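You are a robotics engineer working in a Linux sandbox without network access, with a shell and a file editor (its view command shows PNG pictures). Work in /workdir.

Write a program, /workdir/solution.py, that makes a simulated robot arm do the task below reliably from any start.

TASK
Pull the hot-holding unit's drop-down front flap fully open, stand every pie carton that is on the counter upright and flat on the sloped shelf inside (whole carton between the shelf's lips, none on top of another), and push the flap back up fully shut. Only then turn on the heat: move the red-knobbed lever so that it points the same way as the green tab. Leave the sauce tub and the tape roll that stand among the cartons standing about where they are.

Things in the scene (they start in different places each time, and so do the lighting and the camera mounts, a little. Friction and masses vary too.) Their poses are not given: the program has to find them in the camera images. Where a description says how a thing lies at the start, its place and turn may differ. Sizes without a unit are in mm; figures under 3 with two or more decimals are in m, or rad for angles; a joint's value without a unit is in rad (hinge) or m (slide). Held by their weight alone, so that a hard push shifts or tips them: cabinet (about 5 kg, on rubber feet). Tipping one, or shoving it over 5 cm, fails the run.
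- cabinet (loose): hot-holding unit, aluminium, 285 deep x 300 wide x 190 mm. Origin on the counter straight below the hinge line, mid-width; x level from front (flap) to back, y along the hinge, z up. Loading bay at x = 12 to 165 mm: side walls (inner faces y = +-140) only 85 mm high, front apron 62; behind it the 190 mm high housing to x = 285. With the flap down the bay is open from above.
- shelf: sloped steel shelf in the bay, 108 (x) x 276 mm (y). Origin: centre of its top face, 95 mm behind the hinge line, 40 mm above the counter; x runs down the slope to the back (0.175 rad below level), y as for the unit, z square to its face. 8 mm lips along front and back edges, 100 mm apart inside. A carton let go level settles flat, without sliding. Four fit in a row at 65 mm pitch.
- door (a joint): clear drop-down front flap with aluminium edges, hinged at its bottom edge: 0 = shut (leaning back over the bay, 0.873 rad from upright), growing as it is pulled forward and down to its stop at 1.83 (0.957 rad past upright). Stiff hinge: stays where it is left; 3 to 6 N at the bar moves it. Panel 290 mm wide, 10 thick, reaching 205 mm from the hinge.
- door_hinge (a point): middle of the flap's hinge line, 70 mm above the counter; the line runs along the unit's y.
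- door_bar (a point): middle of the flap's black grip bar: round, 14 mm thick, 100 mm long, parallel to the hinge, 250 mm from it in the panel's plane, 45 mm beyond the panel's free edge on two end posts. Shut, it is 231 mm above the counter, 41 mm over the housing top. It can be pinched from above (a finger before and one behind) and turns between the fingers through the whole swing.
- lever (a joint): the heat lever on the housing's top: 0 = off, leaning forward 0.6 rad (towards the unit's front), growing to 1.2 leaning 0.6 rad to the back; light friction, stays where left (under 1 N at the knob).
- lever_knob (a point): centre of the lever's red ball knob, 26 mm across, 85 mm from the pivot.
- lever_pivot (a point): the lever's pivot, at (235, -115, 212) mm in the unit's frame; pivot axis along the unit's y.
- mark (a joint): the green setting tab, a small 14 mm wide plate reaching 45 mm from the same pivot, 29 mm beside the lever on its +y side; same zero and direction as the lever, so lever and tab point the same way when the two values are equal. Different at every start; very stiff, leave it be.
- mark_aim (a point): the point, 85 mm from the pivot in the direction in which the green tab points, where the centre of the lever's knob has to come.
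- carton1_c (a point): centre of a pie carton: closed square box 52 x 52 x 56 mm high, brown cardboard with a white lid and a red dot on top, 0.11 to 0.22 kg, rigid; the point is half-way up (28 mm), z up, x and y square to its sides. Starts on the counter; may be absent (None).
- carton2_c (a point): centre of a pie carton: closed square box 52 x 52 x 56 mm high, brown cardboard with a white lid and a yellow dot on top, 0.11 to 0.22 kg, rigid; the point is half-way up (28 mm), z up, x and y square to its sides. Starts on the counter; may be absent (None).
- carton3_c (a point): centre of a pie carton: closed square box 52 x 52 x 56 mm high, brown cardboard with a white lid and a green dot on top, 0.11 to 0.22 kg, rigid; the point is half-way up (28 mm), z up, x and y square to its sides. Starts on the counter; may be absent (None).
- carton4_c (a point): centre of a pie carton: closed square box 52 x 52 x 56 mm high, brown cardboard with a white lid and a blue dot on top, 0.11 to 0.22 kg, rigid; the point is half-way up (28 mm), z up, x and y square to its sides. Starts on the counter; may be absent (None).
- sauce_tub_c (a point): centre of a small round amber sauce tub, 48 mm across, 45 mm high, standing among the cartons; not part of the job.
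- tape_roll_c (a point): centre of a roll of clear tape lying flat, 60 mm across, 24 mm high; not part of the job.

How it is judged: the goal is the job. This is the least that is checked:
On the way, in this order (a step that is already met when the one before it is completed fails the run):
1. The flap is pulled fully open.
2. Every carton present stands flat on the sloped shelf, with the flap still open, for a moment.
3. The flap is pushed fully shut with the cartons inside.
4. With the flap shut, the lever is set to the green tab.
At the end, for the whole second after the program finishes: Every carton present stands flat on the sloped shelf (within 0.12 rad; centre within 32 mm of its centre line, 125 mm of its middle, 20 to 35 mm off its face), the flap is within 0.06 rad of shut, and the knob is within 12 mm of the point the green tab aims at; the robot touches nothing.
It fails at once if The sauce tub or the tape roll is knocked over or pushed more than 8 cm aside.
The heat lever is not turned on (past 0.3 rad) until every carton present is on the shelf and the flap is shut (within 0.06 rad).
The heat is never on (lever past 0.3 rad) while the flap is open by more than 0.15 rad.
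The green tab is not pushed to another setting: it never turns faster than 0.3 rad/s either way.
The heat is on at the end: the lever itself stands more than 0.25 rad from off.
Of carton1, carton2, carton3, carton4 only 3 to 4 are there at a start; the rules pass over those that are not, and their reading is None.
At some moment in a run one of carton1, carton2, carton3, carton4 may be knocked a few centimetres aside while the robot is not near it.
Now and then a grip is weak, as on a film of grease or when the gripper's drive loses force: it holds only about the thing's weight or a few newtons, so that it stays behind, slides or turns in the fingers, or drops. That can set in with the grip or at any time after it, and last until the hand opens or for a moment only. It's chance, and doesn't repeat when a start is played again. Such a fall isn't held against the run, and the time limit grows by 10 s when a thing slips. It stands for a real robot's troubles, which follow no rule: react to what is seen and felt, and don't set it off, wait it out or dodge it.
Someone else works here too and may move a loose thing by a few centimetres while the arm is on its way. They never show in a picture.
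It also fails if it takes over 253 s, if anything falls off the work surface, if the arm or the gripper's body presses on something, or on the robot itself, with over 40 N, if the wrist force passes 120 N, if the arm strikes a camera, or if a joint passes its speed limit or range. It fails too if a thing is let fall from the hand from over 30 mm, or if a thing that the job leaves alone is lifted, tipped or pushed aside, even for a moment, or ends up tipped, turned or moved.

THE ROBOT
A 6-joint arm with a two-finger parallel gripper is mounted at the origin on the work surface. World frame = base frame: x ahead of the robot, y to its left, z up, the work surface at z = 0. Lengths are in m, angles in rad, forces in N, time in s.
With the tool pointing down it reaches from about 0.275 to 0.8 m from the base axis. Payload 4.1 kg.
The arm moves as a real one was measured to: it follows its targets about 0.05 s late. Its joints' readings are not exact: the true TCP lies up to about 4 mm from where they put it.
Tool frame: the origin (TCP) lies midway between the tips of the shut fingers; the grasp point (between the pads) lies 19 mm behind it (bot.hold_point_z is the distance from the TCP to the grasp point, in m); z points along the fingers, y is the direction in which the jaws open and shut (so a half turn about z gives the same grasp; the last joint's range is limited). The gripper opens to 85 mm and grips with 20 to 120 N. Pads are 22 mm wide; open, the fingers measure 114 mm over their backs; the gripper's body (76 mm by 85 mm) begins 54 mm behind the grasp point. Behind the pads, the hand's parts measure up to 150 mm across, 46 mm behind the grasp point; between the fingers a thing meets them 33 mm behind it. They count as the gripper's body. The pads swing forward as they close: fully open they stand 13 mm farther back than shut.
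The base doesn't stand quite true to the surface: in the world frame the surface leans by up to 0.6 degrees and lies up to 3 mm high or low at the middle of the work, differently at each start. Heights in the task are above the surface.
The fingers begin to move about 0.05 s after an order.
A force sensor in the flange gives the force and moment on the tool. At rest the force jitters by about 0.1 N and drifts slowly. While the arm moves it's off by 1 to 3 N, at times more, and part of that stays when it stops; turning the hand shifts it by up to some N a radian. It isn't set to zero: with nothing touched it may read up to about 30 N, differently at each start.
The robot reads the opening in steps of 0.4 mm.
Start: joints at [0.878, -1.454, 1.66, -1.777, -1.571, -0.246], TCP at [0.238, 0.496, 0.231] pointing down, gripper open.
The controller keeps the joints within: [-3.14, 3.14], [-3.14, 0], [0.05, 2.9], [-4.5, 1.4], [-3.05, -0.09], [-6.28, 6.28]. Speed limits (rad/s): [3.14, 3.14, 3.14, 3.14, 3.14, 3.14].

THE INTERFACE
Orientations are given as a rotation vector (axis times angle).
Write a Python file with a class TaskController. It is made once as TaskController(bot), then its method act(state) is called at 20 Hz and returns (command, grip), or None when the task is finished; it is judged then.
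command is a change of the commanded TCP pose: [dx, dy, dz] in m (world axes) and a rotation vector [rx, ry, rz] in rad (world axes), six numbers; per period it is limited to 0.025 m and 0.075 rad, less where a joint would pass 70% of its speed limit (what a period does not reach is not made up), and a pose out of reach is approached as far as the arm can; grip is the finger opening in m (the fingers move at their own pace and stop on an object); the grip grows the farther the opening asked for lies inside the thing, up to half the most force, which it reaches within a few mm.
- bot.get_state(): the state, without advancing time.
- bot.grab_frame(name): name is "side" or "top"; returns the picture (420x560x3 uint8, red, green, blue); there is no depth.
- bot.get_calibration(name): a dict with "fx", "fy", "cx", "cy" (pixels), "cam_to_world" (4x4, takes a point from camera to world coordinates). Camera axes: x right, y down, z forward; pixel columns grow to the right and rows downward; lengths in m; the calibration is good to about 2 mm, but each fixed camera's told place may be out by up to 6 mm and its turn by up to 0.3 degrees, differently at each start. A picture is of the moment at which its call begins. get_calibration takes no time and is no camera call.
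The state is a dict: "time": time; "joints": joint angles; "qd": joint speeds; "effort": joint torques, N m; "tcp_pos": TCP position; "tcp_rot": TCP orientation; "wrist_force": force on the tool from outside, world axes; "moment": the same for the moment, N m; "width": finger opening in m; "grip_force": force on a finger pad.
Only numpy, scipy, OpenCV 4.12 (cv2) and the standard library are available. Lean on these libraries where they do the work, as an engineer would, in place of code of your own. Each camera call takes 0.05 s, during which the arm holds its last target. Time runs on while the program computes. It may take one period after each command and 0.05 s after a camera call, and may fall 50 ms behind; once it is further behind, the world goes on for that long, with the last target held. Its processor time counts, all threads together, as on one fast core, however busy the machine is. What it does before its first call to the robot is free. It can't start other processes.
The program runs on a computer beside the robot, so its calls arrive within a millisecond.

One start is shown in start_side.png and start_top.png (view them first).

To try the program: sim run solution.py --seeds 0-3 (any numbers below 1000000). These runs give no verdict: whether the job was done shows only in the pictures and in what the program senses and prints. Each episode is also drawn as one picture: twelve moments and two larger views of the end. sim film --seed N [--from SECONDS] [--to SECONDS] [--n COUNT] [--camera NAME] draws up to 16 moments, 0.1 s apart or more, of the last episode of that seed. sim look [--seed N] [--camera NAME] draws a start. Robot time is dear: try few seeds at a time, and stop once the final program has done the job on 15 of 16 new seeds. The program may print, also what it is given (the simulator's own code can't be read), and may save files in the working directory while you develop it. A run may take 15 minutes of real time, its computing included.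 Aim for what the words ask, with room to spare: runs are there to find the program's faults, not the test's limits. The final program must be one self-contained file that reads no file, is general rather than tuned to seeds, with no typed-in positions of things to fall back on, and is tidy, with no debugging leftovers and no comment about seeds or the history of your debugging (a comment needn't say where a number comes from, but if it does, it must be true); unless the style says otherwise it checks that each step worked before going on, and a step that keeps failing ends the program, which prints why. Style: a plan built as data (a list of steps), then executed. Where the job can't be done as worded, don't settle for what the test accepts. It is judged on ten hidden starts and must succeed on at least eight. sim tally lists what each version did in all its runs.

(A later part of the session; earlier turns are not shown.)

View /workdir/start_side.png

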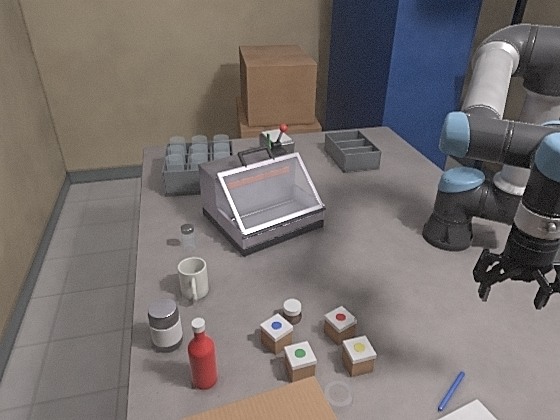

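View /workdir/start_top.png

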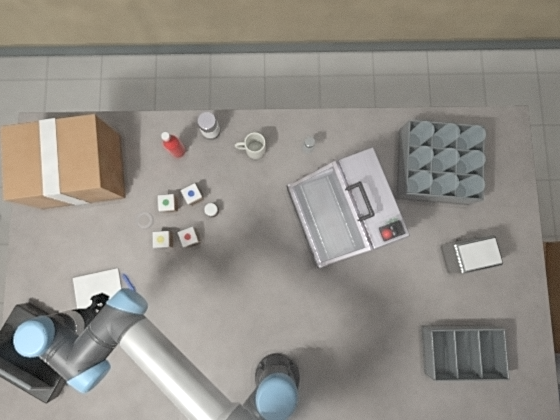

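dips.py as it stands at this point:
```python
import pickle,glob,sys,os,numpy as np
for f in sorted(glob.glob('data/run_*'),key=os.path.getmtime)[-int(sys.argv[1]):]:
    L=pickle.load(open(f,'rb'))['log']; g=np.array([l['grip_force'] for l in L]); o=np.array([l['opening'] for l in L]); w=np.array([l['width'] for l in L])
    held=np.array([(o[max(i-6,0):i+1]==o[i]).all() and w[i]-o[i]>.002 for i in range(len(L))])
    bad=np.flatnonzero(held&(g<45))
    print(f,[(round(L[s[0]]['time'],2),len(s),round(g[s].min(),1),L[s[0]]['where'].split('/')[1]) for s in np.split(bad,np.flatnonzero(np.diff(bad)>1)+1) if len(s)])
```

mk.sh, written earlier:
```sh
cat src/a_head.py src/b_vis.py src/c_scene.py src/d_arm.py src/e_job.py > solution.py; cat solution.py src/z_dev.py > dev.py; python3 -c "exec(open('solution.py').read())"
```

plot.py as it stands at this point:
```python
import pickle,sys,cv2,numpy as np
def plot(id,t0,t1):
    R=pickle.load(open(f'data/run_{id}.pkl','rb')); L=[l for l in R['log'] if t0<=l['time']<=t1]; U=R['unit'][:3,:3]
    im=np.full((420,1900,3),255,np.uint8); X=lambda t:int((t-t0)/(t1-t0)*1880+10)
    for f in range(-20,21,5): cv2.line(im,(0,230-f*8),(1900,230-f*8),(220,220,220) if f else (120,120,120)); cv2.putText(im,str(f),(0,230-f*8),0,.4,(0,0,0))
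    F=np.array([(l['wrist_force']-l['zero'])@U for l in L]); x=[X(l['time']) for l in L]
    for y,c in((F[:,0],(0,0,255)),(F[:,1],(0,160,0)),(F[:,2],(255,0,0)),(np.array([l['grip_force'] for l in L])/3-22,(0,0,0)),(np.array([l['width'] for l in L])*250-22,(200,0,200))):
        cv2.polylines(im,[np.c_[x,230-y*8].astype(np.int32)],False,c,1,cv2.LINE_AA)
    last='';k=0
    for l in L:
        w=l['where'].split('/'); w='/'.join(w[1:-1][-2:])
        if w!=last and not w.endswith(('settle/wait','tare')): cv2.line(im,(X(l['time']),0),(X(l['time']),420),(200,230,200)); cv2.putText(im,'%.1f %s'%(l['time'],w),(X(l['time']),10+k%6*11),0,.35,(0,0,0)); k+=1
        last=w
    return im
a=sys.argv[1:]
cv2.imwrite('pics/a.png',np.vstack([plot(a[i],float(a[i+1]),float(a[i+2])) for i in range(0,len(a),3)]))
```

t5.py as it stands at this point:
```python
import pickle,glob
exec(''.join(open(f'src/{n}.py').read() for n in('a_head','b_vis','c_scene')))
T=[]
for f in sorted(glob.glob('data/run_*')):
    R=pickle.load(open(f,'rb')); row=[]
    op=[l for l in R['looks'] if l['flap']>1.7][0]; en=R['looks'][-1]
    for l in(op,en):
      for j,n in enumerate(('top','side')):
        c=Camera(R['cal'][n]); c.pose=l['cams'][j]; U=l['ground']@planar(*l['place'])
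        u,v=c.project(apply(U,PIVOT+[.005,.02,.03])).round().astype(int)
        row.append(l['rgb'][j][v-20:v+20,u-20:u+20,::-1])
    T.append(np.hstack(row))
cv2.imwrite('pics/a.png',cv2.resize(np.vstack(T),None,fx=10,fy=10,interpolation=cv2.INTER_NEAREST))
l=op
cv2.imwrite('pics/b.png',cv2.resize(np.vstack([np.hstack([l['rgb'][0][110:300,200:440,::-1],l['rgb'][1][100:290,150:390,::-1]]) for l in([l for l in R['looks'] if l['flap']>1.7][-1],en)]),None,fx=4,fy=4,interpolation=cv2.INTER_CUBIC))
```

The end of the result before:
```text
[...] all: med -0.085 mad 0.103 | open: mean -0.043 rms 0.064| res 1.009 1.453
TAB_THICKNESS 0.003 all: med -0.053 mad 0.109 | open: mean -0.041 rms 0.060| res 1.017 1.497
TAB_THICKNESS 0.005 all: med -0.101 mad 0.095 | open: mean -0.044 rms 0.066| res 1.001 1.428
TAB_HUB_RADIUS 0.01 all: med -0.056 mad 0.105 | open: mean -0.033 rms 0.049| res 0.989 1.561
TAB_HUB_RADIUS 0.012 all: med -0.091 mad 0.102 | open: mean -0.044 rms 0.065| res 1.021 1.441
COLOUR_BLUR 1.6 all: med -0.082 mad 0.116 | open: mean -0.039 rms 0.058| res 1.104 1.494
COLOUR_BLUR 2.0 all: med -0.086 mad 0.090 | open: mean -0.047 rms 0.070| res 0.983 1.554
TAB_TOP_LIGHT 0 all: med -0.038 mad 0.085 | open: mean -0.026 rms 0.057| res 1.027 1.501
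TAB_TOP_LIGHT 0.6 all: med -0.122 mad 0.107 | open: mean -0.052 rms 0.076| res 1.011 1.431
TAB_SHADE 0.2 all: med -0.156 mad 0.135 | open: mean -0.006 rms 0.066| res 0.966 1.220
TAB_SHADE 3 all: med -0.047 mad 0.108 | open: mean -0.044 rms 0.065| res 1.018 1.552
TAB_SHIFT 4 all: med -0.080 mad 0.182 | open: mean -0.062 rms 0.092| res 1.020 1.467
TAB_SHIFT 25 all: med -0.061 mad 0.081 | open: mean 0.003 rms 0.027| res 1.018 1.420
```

```bash
cd /workdir; sed -i 's/TAB_TOP_LIGHT, TAB_SHADE, TAB_SHIFT = .*/TAB_TOP_LIGHT, TAB_SHADE, TAB_SHIFT = 0.1, 1.0, 20.0/' src/b_vis.py; sh mk.sh; time sim run dev.py --seeds 10-17; python3 dips.py 8
```

```text
seed 10: ran (245.94 s, 3.64 s of it while the program computed)
  peaks (forces smoothed over 0.04 s; joint_speed as a share of its limit): {'wrist_N': 16.44, 'joint_speed': 0.37}; upsets: ['carton2 knocked at 15.1 s']
  printed:
    id 43087
    0.2 b(642,220,0.16) g(570,305,0.16) r(487,234,0.16) y(482,353,0.09) slot 0 touch 0.0
    7.7 flap -0.006 [ 0.5162 -0.1487 -1.3156]
    7.7 flap 0.021 [ 0.5158 -0.1513 -1.3155]
    20.9 flap 1.826 [ 0.5158 -0.1513 -1.3155]
    20.9 b(641,220,0.15) g(574,302,0.06) r(486,233,0.17) y(518,347,-0.02) slot 0 touch 0.0
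      24.3 hidden red side
      24.3 hidden red top
    34.5 b(641,220,0.15) g(574,302,0.06) rS(-11,100,-0.02) y(518,347,-0.02) slot 100 touch 2.7
      38.6 hidden blue side
      38.6 hidden blue top
    48.9 bS(-9,34,0.00) g(574,302,0.06) rS(-11,100,-0.01) y(518,347,-0.02) slot 33 touch 2.2
      52.6 hidden green side
      52.6 hidden green top
    62.8 bS(-9,34,0.00) gS(-12,-32,0.00) rS(-11,100,-0.02) y(518,347,-0.02) slot -33 touch 2.7
      66.5 hidden yellow side
      66.5 hidden yellow top
      71.3 hidden green side
    76.8 bS(-9,34,0.00) gS(-12,-32,0.01) rS(-11,100,-0.02) yS(-12,-97,-0.01) slot -99 touch 2.7
    90.5 flap -0.002 [ 0.5158 -0.1513 -1.3155]
    90.5 bS(-12,35,0.00) rS(-13,100,-0.01) yS(-12,-97,-0.01) slot -99 touch 2.7
    tab 1.162 [1.137 1.16  1.169 1.163 1.164 1.161 1.164 1.139]
    90.5 lever 0.132
    100.5 lever 1.188
    108.0 lever 1.136
    115.4 lever 1.188
    122.9 lever 1.132
    122.9 s, set the heat: the lever does not come to the tab
    122.9 bS(-12,35,-0.00) rS(-13,100,-0.01) yS(-12,-97,-0.01) slot -99 touch 2.7
    tab 1.162 [1.137 1.16  1.169 1.163 1.164 1.161 1.164 1.139]
    122.9 lever 1.132
    130.7 lever 1.188
    138.3 lever 1.136
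    145.6 lever 1.188
    153.2 lever 1.132
    153.2 s, set the heat: the lever does not come to the tab
    153.2 bS(-12,35,-0.00) rS(-13,100,-0.01) yS(-12,-97,-0.01) slot -99 touch 2.7
    tab 1.162 [1.137 1.16  1.169 1.163 1.164 1.161 1.164 1.139]
    153.2 lever 1.132
    160.9 lever 1.188
    168.5 lever 1.132
    175.8 lever 1.192
    183.4 lever 1.132
    183.4 s, set the heat: the lever does not come to the tab
    183.4 bS(-12,35,-0.00) rS(-13,100,-0.01) yS(-12,-97,-0.01) slot -99 touch 2.7
    tab 1.162 [1.137 1.16  1.169 1.163 1.164 1.161 1.164 1.139]
    183.4 lever 1.132
    191.1 lever 1.188
    198.7 lever 1.132
    206.0 lever 1.192
    213.6 lever 1.132
    213.6 s, set the heat: the lever does not come to the tab
    213.6 bS(-12,35,-0.01) rS(-13,100,-0.01) yS(-12,-97,-0.02) slot -99 touch 2.7
    tab 1.162 [1.137 1.16  1.169 1.163 1.164 1.161 1.164 1.139]
    213.6 lever 1.132
    221.4 lever 1.188
    229.0 lever 1.132
    236.5 lever 1.192
    244.0 lever 1.136
    244.0 s, set the heat: the lever does not come to the tab
    Stopped: could not set the heat in 5 tries.
seed 11: ran (88.83 s, 3.38 s of it while the program computed)
  peaks (forces smoothed over 0.04 s; joint_speed as a share of its limit): {'wrist_N': 16.66, 'joint_speed': 0.5}; upsets: ['carton4 knocked at 21.6 s']
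  printed:
    id 38662
    0.2 b(594,340,-0.06) g(583,225,-0.03) r(481,351,-0.45) slot 0 touch 0.0
    7.9 flap 0.097 [ 0.513  -0.076  -1.3568]
    21.0 flap 1.830 [ 0.51   -0.0771 -1.3454]
    21.0 b(602,341,-0.06) g(591,225,-0.04) r(490,351,-0.46) slot 0 touch 0.0
      24.6 hidden green side
      24.6 hidden green top
    34.8 b(660,355,-0.05) gS(-11,84,-0.00) r(490,351,-0.46) slot 83 touch 1.2
      38.5 hidden red side
      38.5 hidden red top
    48.7 b(660,355,-0.05) gS(-11,84,-0.00) rS(-12,2,0.02) slot 1 touch 1.2
      52.7 hidden blue side
      52.7 hidden blue top
    63.8 bS(-11,-81,-0.01) gS(-11,84,-0.00) rS(-12,2,0.01) slot -82 touch -1.1
    77.8 flap 0.000 [ 0.51   -0.0771 -1.3454]
    77.8 bS(-11,-80,-0.01) gS(-12,85,-0.01) rS(-12,2,0.01) slot -82 touch -1.1
    tab 0.919 [0.92  0.92  0.919 0.915 0.919 0.923 0.918]
    77.8 lever 0.092
    87.1 lever 0.924
    Done.
seed 12: ran (115.5 s, 2.85 s of it while the program computed)
  peaks (forces smoothed over 0.04 s; joint_speed as a share of its limit): {'wrist_N': 43.06, 'joint_speed': 0.34}; upsets: ['carton2 knocked at 14.1 s']
  printed:
    id 39573
    0.2 b(597,251,-0.11) g(490,282,-0.21) r(569,386,-0.30) y(414,409,0.24) slot 0 touch 0.0
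    7.4 flap 0.069 [ 0.5539 -0.0379 -1.3295]
    21.2 flap 1.835 [ 0.5515 -0.0389 -1.3099]
    21.2 b(596,248,-0.10) g(489,278,-0.22) r(567,383,-0.30) y(480,409,-0.74) slot 0 touch 0.0
      24.8 hidden green side
      24.8 hidden green top
    35.0 b(596,248,-0.10) r(567,383,-0.30) y(480,409,-0.73) slot 100 touch 2.7
    49.1 s, load carton 1: the hand met something on its way down
    51.3 b(596,248,-0.10) r(567,383,-0.30) y(480,409,-0.74) slot 100 touch 23.3
    65.3 s, load carton 1: the hand met something on its way down
    67.5 b(595,248,-0.11) r(567,383,-0.30) y(480,409,-0.73) slot 100 touch 23.3
    81.5 s, load carton 1: the hand met something on its way down
    83.7 b(595,248,-0.11) r(567,383,-0.30) y(480,409,-0.74) slot 100 touch 23.3
    97.8 s, load carton 1: the hand met something on its way down
    100.0 b(595,248,-0.11) r(567,383,-0.30) y(480,409,-0.74) slot 100 touch 23.3
    114.1 s, load carton 1: the hand met something on its way down
    Stopped: could not load carton 1 in 5 tries.
seed 13: ran (130.52 s, 3.57 s of it while the program computed)
  peaks (forces smoothed over 0.04 s; joint_speed as a share of its limit): {'wrist_N': 16.55, 'joint_speed': 0.41}; upsets: ['carton1 was moved 32 mm at 1.9 s', 'carton1 knocked at 45.0 s']
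  printed:
    id 42699
    0.2 b(681,209,-0.08) g(454,235,-0.03) r(505,325,-0.06) y(386,346,0.38) slot 0 touch 0.0
    7.7 flap 0.107 [ 0.5005 -0.1265 -1.2857]
    7.7 flap 0.095 [ 0.5015 -0.1246 -1.2875]
    21.2 flap 1.836 [ 0.5015 -0.1246 -1.2875]
    21.2 b(675,203,-0.07) g(449,230,-0.04) r(483,293,-0.08) y(382,341,0.39) slot 0 touch 0.0
      25.0 hidden blue side
      25.0 hidden blue top
    28.4 s, load carton 1: the carton slipped from the fingers
    30.6 b(675,202,-0.07) g(449,230,-0.04) r(483,293,-0.08) y(382,341,0.39) slot 100 touch 0.0
      34.2 hidden blue side
      34.2 hidden blue top
    44.5 bS(-8,99,0.00) g(449,230,-0.04) r(483,293,-0.08) y(382,341,0.39) slot 100 touch -0.0
      48.0 hidden green side
      48.0 hidden green top
    58.2 bS(-9,100,-0.01) gS(-9,33,-0.01) r(494,360,-0.09) y(382,341,0.39) slot 33 touch 1.2
      61.8 hidden yellow side
      61.8 hidden yellow top
    69.2 s, load carton 3: the grip went weak
    71.2 bS(-9,99,-0.00) gS(-9,33,-0.01) r(494,360,-0.09) y(381,340,0.37) slot -34 touch 28.4
      74.3 hidden yellow side
      74.3 hidden yellow top
    84.7 bS(-9,99,-0.01) gS(-9,33,-0.01) r(494,360,-0.09) yS(-9,-33,-0.01) slot -34 touch 0.7
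      88.4 hidden red side
      88.4 hidden red top
    98.8 bS(-9,99,-0.00) gS(-9,33,-0.01) rS(-9,-100,-0.00) yS(-9,-33,-0.00) slot -100 touch -0.1
    112.0 flap 0.002 [ 0.5015 -0.1246 -1.2875]
    112.0 bS(-10,101,-0.01) rS(-10,-99,-0.02) yS(-10,-32,0.00) slot -100 touch -0.1
    tab 0.940 [0.934 0.936 0.942 0.94  0.939 0.938 0.94  0.941 0.94  0.943]
    112.0 lever 0.144
    121.4 lever 0.968
    128.8 lever 0.948
    Done.
seed 14: ran (108.54 s, 3.19 s of it while the program computed)
  peaks (forces smoothed over 0.04 s; joint_speed as a share of its limit): {'wrist_N': 17.0, 'joint_speed': 0.43}; upsets: ['carton4 knocked at 47.1 s']
  printed:
    id 40988
    0.2 b(652,218,-0.19) g(573,262,-0.07) r(492,224,0.19) y(403,316,-0.17) slot 0 touch 0.0
    7.7 flap 0.104 [ 0.5054 -0.0995 -1.1536]
    21.0 flap 1.827 [ 0.5033 -0.0997 -1.1353]
    21.0 b(655,210,-0.20) g(576,255,-0.07) r(495,217,0.19) y(405,310,-0.16) slot 0 touch 0.0
      24.4 hidden red side
      24.4 hidden red top
    34.5 b(655,210,-0.20) g(576,255,-0.07) rS(-11,100,0.01) y(405,310,-0.16) slot 100 touch 3.8
      38.4 hidden blue side
      38.4 hidden blue top
    48.7 bS(-21,27,-0.02) g(576,255,-0.07) rS(-11,100,0.00) y(405,310,-0.16) slot 34 touch -1.0
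      52.4 hidden green side
      52.4 hidden green top
    62.8 bS(-21,27,-0.02) gS(-11,-35,0.01) rS(-11,100,0.00) y(405,310,-0.16) slot -37 touch -1.0
      66.1 hidden yellow side
      66.1 hidden yellow top
    69.4 s, load carton 4: the carton slipped from the fingers
    71.3 bS(-21,27,-0.02) gS(-11,-36,0.00) rS(-11,100,0.00) y(399,310,-0.15) slot -101 touch -1.0
      74.2 hidden yellow side
      74.2 hidden yellow top
    84.5 bS(-21,27,-0.02) gS(-11,-35,0.01) rS(-11,100,-0.00) yS(-11,-99,-0.00) slot -101 touch -0.1
    98.0 flap -0.003 [ 0.5033 -0.0997 -1.1353]
    98.0 bS(-21,27,-0.05) gS(-11,-35,0.00) rS(-11,101,0.01) yS(-11,-99,-0.00) slot -101 touch -0.1
    tab 0.734 [0.738 0.734 0.733 0.732 0.732 0.734 0.735 0.734 0.736]
    98.0 lever 0.136
    106.8 lever 0.748
    Done.
seed 15: ran (87.76 s, 3.11 s of it while the program computed)
  peaks (forces smoothed over 0.04 s; joint_speed as a share of its limit): {'wrist_N': 15.52, 'joint_speed': 0.35}; upsets: ['carton4 knocked at 31.7 s']
  printed:
    id 38990
    0.2 b(489,354,0.55) g(529,221,0.28) y(612,256,0.16) slot 0 touch 0.0
    8.1 flap 0.060 [ 0.5016 -0.1348 -1.3465]
    8.1 flap 0.085 [ 0.5015 -0.1398 -1.3423]
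    21.3 flap 1.835 [ 0.5015 -0.1398 -1.3423]
    21.3 b(488,349,0.56) g(528,217,0.28) y(612,252,0.15) slot 0 touch 0.0
      24.8 hidden green side
      24.8 hidden green top
    34.9 b(558,309,0.59) gS(-12,83,-0.01) y(612,252,0.15) slot 83 touch 3.5
    49.0 b(558,309,0.59) gS(-12,83,-0.01) yS(-11,-2,-0.01) slot 0 touch -0.2
      52.9 hidden blue side
    63.3 bS(-11,-83,-0.01) gS(-12,83,-0.01) yS(-11,-2,-0.03) slot -84 touch -0.9
    77.2 flap 0.000 [ 0.5015 -0.1398 -1.3423]
    77.2 bS(-11,-83,-0.02) yS(-12,-1,-0.02) slot -84 touch -0.9
    tab 0.683 [0.68  0.685 0.682 0.684 0.685 0.682 0.683]
    77.2 lever 0.100
    86.0 lever 0.692
    Done.
seed 16: ran (100.98 s, 2.93 s of it while the program computed)
  peaks (forces smoothed over 0.04 s; joint_speed as a share of its limit): {'wrist_N': 16.41, 'joint_speed': 0.43}; upsets: ['carton1 was moved 20 mm at 23.8 s']
  printed:
    id 39785
    0.2 g(402,292,0.43) r(647,274,0.47) y(501,400,0.13) slot 0 touch 0.0
    7.6 flap 0.093 [ 0.5075 -0.1142 -1.2693]
    7.6 flap 0.081 [ 0.5074 -0.1137 -1.2676]
    21.2 flap 1.836 [ 0.5074 -0.1137 -1.2676]
    21.2 g(405,295,0.44) r(650,277,0.47) y(504,403,0.13) slot 0 touch 0.0
    24.4 s, load carton 1: the red carton was moved
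    26.7 g(405,295,0.44) r(670,273,0.46) y(504,403,0.13) slot 83 touch 0.0
      30.3 hidden red side
      30.3 hidden red top
    40.6 g(405,295,0.44) rS(-9,83,0.00) y(504,404,0.13) slot 83 touch 1.1
      44.2 hidden green side
      44.2 hidden green top
    54.3 gS(-10,1,-0.01) rS(-9,83,0.00) y(504,403,0.13) slot 0 touch 2.0
      58.2 hidden yellow side
      58.2 hidden yellow top
      63.0 hidden green side
    68.7 gS(-10,1,-0.01) rS(-9,83,0.00) yS(-9,-82,-0.00) slot -83 touch 1.3
    82.4 flap 0.000 [ 0.5074 -0.1137 -1.2676]
    82.4 gS(-10,1,-0.01) rS(-9,83,-0.01) yS(-10,-82,-0.00) slot -83 touch 1.3
    tab 0.973 [0.987 0.989 0.954 0.959 0.946 0.942 0.987 0.988]
    82.4 lever 0.096
    91.9 lever 1.004
    99.3 lever 0.976
    Done.
seed 17: ran (118.37 s, 2.73 s of it while the program computed)
  peaks (forces smoothed over 0.04 s; joint_speed as a share of its limit): {'wrist_N': 16.72, 'joint_speed': 0.49}; upsets: ['carton3 knocked at 37.3 s']
  printed:
    id 41996
    0.2 b(534,276,-0.04) g(423,378,-0.50) r(525,387,0.24) y(423,280,0.13) slot 0 touch 0.0
    7.5 flap 0.042 [ 0.5503 -0.1455 -1.2588]
    7.5 flap 0.060 [ 0.5489 -0.1461 -1.2613]
    21.6 flap 1.833 [ 0.5489 -0.1461 -1.2613]
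    21.6 b(540,267,-0.05) g(430,370,-0.51) r(532,378,0.25) y(429,272,0.11) slot 0 touch 0.0
      25.3 hidden blue side
      25.3 hidden blue top
    35.7 bS(-8,100,0.02) g(430,370,-0.51) r(532,378,0.25) y(429,272,0.12) slot 100 touch 1.1
    49.5 bS(-8,100,0.01) g(368,378,-0.47) r(532,378,0.25) yS(-8,33,0.00) slot 33 touch 1.5
      53.3 hidden red side
      53.3 hidden red top
    63.9 bS(-8,100,0.01) g(368,378,-0.47) rS(-8,-33,-0.02) yS(-8,33,0.00) slot -33 touch -0.2
      67.5 hidden green side
      67.5 hidden green top
    70.9 s, load carton 4: the carton slipped from the fingers
    73.0 bS(-8,100,0.01) g(367,377,-0.48) rS(-8,-33,-0.02) yS(-8,33,0.00) slot -100 touch -0.2
      76.2 hidden green side
      76.2 hidden green top
    86.8 bS(-8,100,0.01) gS(-8,-99,-0.02) rS(-8,-33,-0.01) yS(-8,33,0.00) slot -100 touch 0.6
    100.2 flap 0.005 [ 0.5489 -0.1461 -1.2613]
    100.2 bS(-9,101,-0.00) rS(-9,-32,-0.01) yS(-9,34,0.00) slot -100 touch 0.6
    tab 0.759 [0.737 0.759 0.759 0.761 0.758 0.762 0.758 0.762 0.735]
    100.2 lever 0.108
    109.3 lever 0.788
    116.7 lever 0.764
    Done.
seed 10 drawn, picture: /workdir/pics/film_42_10.png
seed 11 drawn, picture: /workdir/pics/film_42_11.png
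seed 12 drawn, picture: /workdir/pics/film_42_12.png
seed 13 drawn, picture: /workdir/pics/film_42_13.png
seed 14 drawn, picture: /workdir/pics/film_42_14.png
seed 15 drawn, picture: /workdir/pics/film_42_15.png
seed 16 drawn, picture: /workdir/pics/film_42_16.png
seed 17 drawn, picture: /workdir/pics/film_42_17.png
8 run
data/run_38662.pkl [(9.19, 1, np.float64(0.0), 'travel'), (58.47, 49, np.float64(26.9), 'transfer')]
data/run_39573.pkl [(8.78, 1, np.float64(0.0), 'travel')]
data/run_42699.pkl [(9.15, 1, np.float64(0.0), 'travel'), (27.24, 7, np.float64(0.0), 'transfer'), (64.9, 2, np.float64(9.1), 'transfer')]
data/run_38990.pkl [(9.4, 1, np.float64(0.0), 'travel'), (27.83, 4, np.float64(17.6), 'transfer')]
data/run_40988.pkl [(9.22, 1, np.float64(0.0), 'travel'), (27.89, 2, np.float64(10.1), 'transfer'), (68.28, 7, np.float64(5.8), 'transfer')]
data/run_43087.pkl [(8.99, 1, np.float64(0.0), 'travel')]
data/run_39785.pkl [(8.93, 1, np.float64(0.0), 'travel')]
data/run_41996.pkl [(9.05, 1, np.float64(0.0), 'travel'), (69.71, 8, np.float64(0.0), 'transfer')]

real	8m57.378s
user	0m0.050s
sys	0m0.008s
```

```bash
cd /workdir; python3 plot.py 42699 26 30 42699 63 70 40988 67 70 41996 68.5 71.5 38662 56 62; cat > t8.py <<'E'
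import pickle,glob,sys
exec(open('solution.py').read())
T=[]
for id,t in(('39573',35),('43087',90),('38990',70),('39785',60)):
    R=pickle.load(open(f'data/run_{id}.pkl','rb')); l=[l for l in R['looks'] if l['t']>=t-.5][0]; U=l['ground']@planar(*l['place']); row=[]
    for j,n in enumerate(('top','side')):
        c=Camera(R['cal'][n]); c.pose=l['cams'][j]; v=PlanView(Picture(c,[l['rgb'][j]]),U@SHELF@rigid(.056*UP),(-.12,-.17),(.09,.17))
        row+=[v.rgb,np.stack([128+400*v.chroma.real,128+400*v.chroma.imag,0*v.light+128],-1)]
        for col in DOT_HUES:
            for contrast,xy,_ in find_spots(v,DOT_HUES[col],DOT_RADIUS)[:1]:
                lid,dot=circle(19*MM),circle(5*MM,8); lt,dt=(v.around(v.chroma,xy,r) for r in(lid,dot)); ll,dl=(v.around(v.light,xy,r) for r in(lid,dot)); w=np.median(lt.real)+1j*np.median(lt.imag); ti=dt.mean()-w
                print(id,n,col,xy.round(3),'c %.2f w %.2f hue %.2f tint %.2f var %.2f ptp %.2f dl %.2f'%(contrast,abs(w),np.angle(ti),abs(ti),np.percentile(abs(lt-w),75),np.ptp(np.percentile(ll,[20,80])),np.median(ll)-dl.mean()),find_dot(v,col) is not None)
    T.append(np.hstack(row))
cv2.imwrite('pics/b.png',cv2.resize(np.clip(np.vstack([np.hstack(T[:2]),np.hstack(T[2:])]),0,255).astype(np.uint8)[...,::-1],None,fx=2.3,fy=2.3))
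E
python3 t8.py
```

View /workdir/pics/a.png

View /workdir/pics/b.png

```text
39573 top red [-0.05   0.103] c 0.04 w 0.04 hue 0.47 tint 0.15 var 0.04 ptp 0.84 dl 0.14 False
39573 top yellow [-0.05   0.103] c 0.05 w 0.04 hue 0.47 tint 0.15 var 0.04 ptp 0.84 dl 0.14 False
39573 top green [-0.012  0.102] c 0.19 w 0.04 hue 2.29 tint 0.21 var 0.00 ptp 0.29 dl 0.51 False
39573 side red [-0.108  0.138] c -0.01 w 0.33 hue 0.50 tint 0.02 var 0.21 ptp 0.78 dl 0.07 False
39573 side yellow [-0.109  0.136] c -0.00 w 0.32 hue 0.55 tint 0.03 var 0.09 ptp 0.16 dl 0.01 False
39573 side green [-0.008  0.1  ] c 0.07 w 0.02 hue 2.23 tint 0.10 var 0.02 ptp 0.33 dl 0.46 False
39573 side blue [-0.072  0.156] c -0.01 w 0.03 hue -2.23 tint 0.02 var 0.26 ptp 0.53 dl -0.70 False
43087 top red [-0.013  0.1  ] c 0.09 w 0.03 hue -0.07 tint 0.11 var 0.00 ptp 0.01 dl 0.20 True
43087 top yellow [-0.012 -0.097] c 0.10 w 0.04 hue 1.03 tint 0.11 var 0.00 ptp 0.03 dl 0.04 True
43087 top blue [-0.012  0.035] c 0.09 w 0.00 hue -2.32 tint 0.10 var 0.00 ptp 0.04 dl 0.16 True
38990 top red [-0.012 -0.001] c 0.06 w 0.03 hue 0.93 tint 0.12 var 0.00 ptp 0.15 dl 0.02 False
38990 top yellow [-0.012 -0.001] c 0.10 w 0.03 hue 0.93 tint 0.12 var 0.00 ptp 0.15 dl 0.02 True
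38990 top blue [-0.011 -0.083] c 0.14 w 0.01 hue -2.30 tint 0.15 var 0.00 ptp 0.20 dl 0.23 True
38990 side yellow [-0.01  -0.002] c 0.04 w 0.02 hue 0.95 tint 0.07 var 0.02 ptp 0.06 dl 0.12 False
38990 side blue [-0.009 -0.083] c 0.05 w 0.03 hue -2.29 tint 0.08 var 0.02 ptp 0.12 dl 0.41 False
39785 top red [-0.01   0.084] c 0.38 w 0.05 hue 0.00 tint 0.43 var 0.00 ptp 0.02 dl 0.51 True
39785 top yellow [-0.01   0.084] c 0.22 w 0.05 hue 0.00 tint 0.43 var 0.00 ptp 0.02 dl 0.51 True
39785 top green [-0.01   0.001] c 0.18 w 0.03 hue 2.29 tint 0.20 var 0.00 ptp 0.03 dl 0.49 True
39785 top blue [-0.03   0.075] c -0.02 w 0.12 hue -3.05 tint 0.07 var 0.14 ptp 0.73 dl -0.32 False
39785 side red [-0.008  0.083] c 0.18 w 0.06 hue -0.01 tint 0.25 var 0.03 ptp 0.03 dl 0.60 True
39785 side yellow [-0.008  0.083] c 0.10 w 0.06 hue -0.01 tint 0.25 var 0.03 ptp 0.03 dl 0.60 True
39785 side green [-0.008 -0.   ] c 0.05 w 0.02 hue 2.19 tint 0.08 var 0.01 ptp 0.04 dl 0.55 False
39785 side blue [-0.103  0.164] c -0.00 w 0.03 hue -3.01 tint 0.01 var 0.27 ptp 0.83 dl -0.58 False
```

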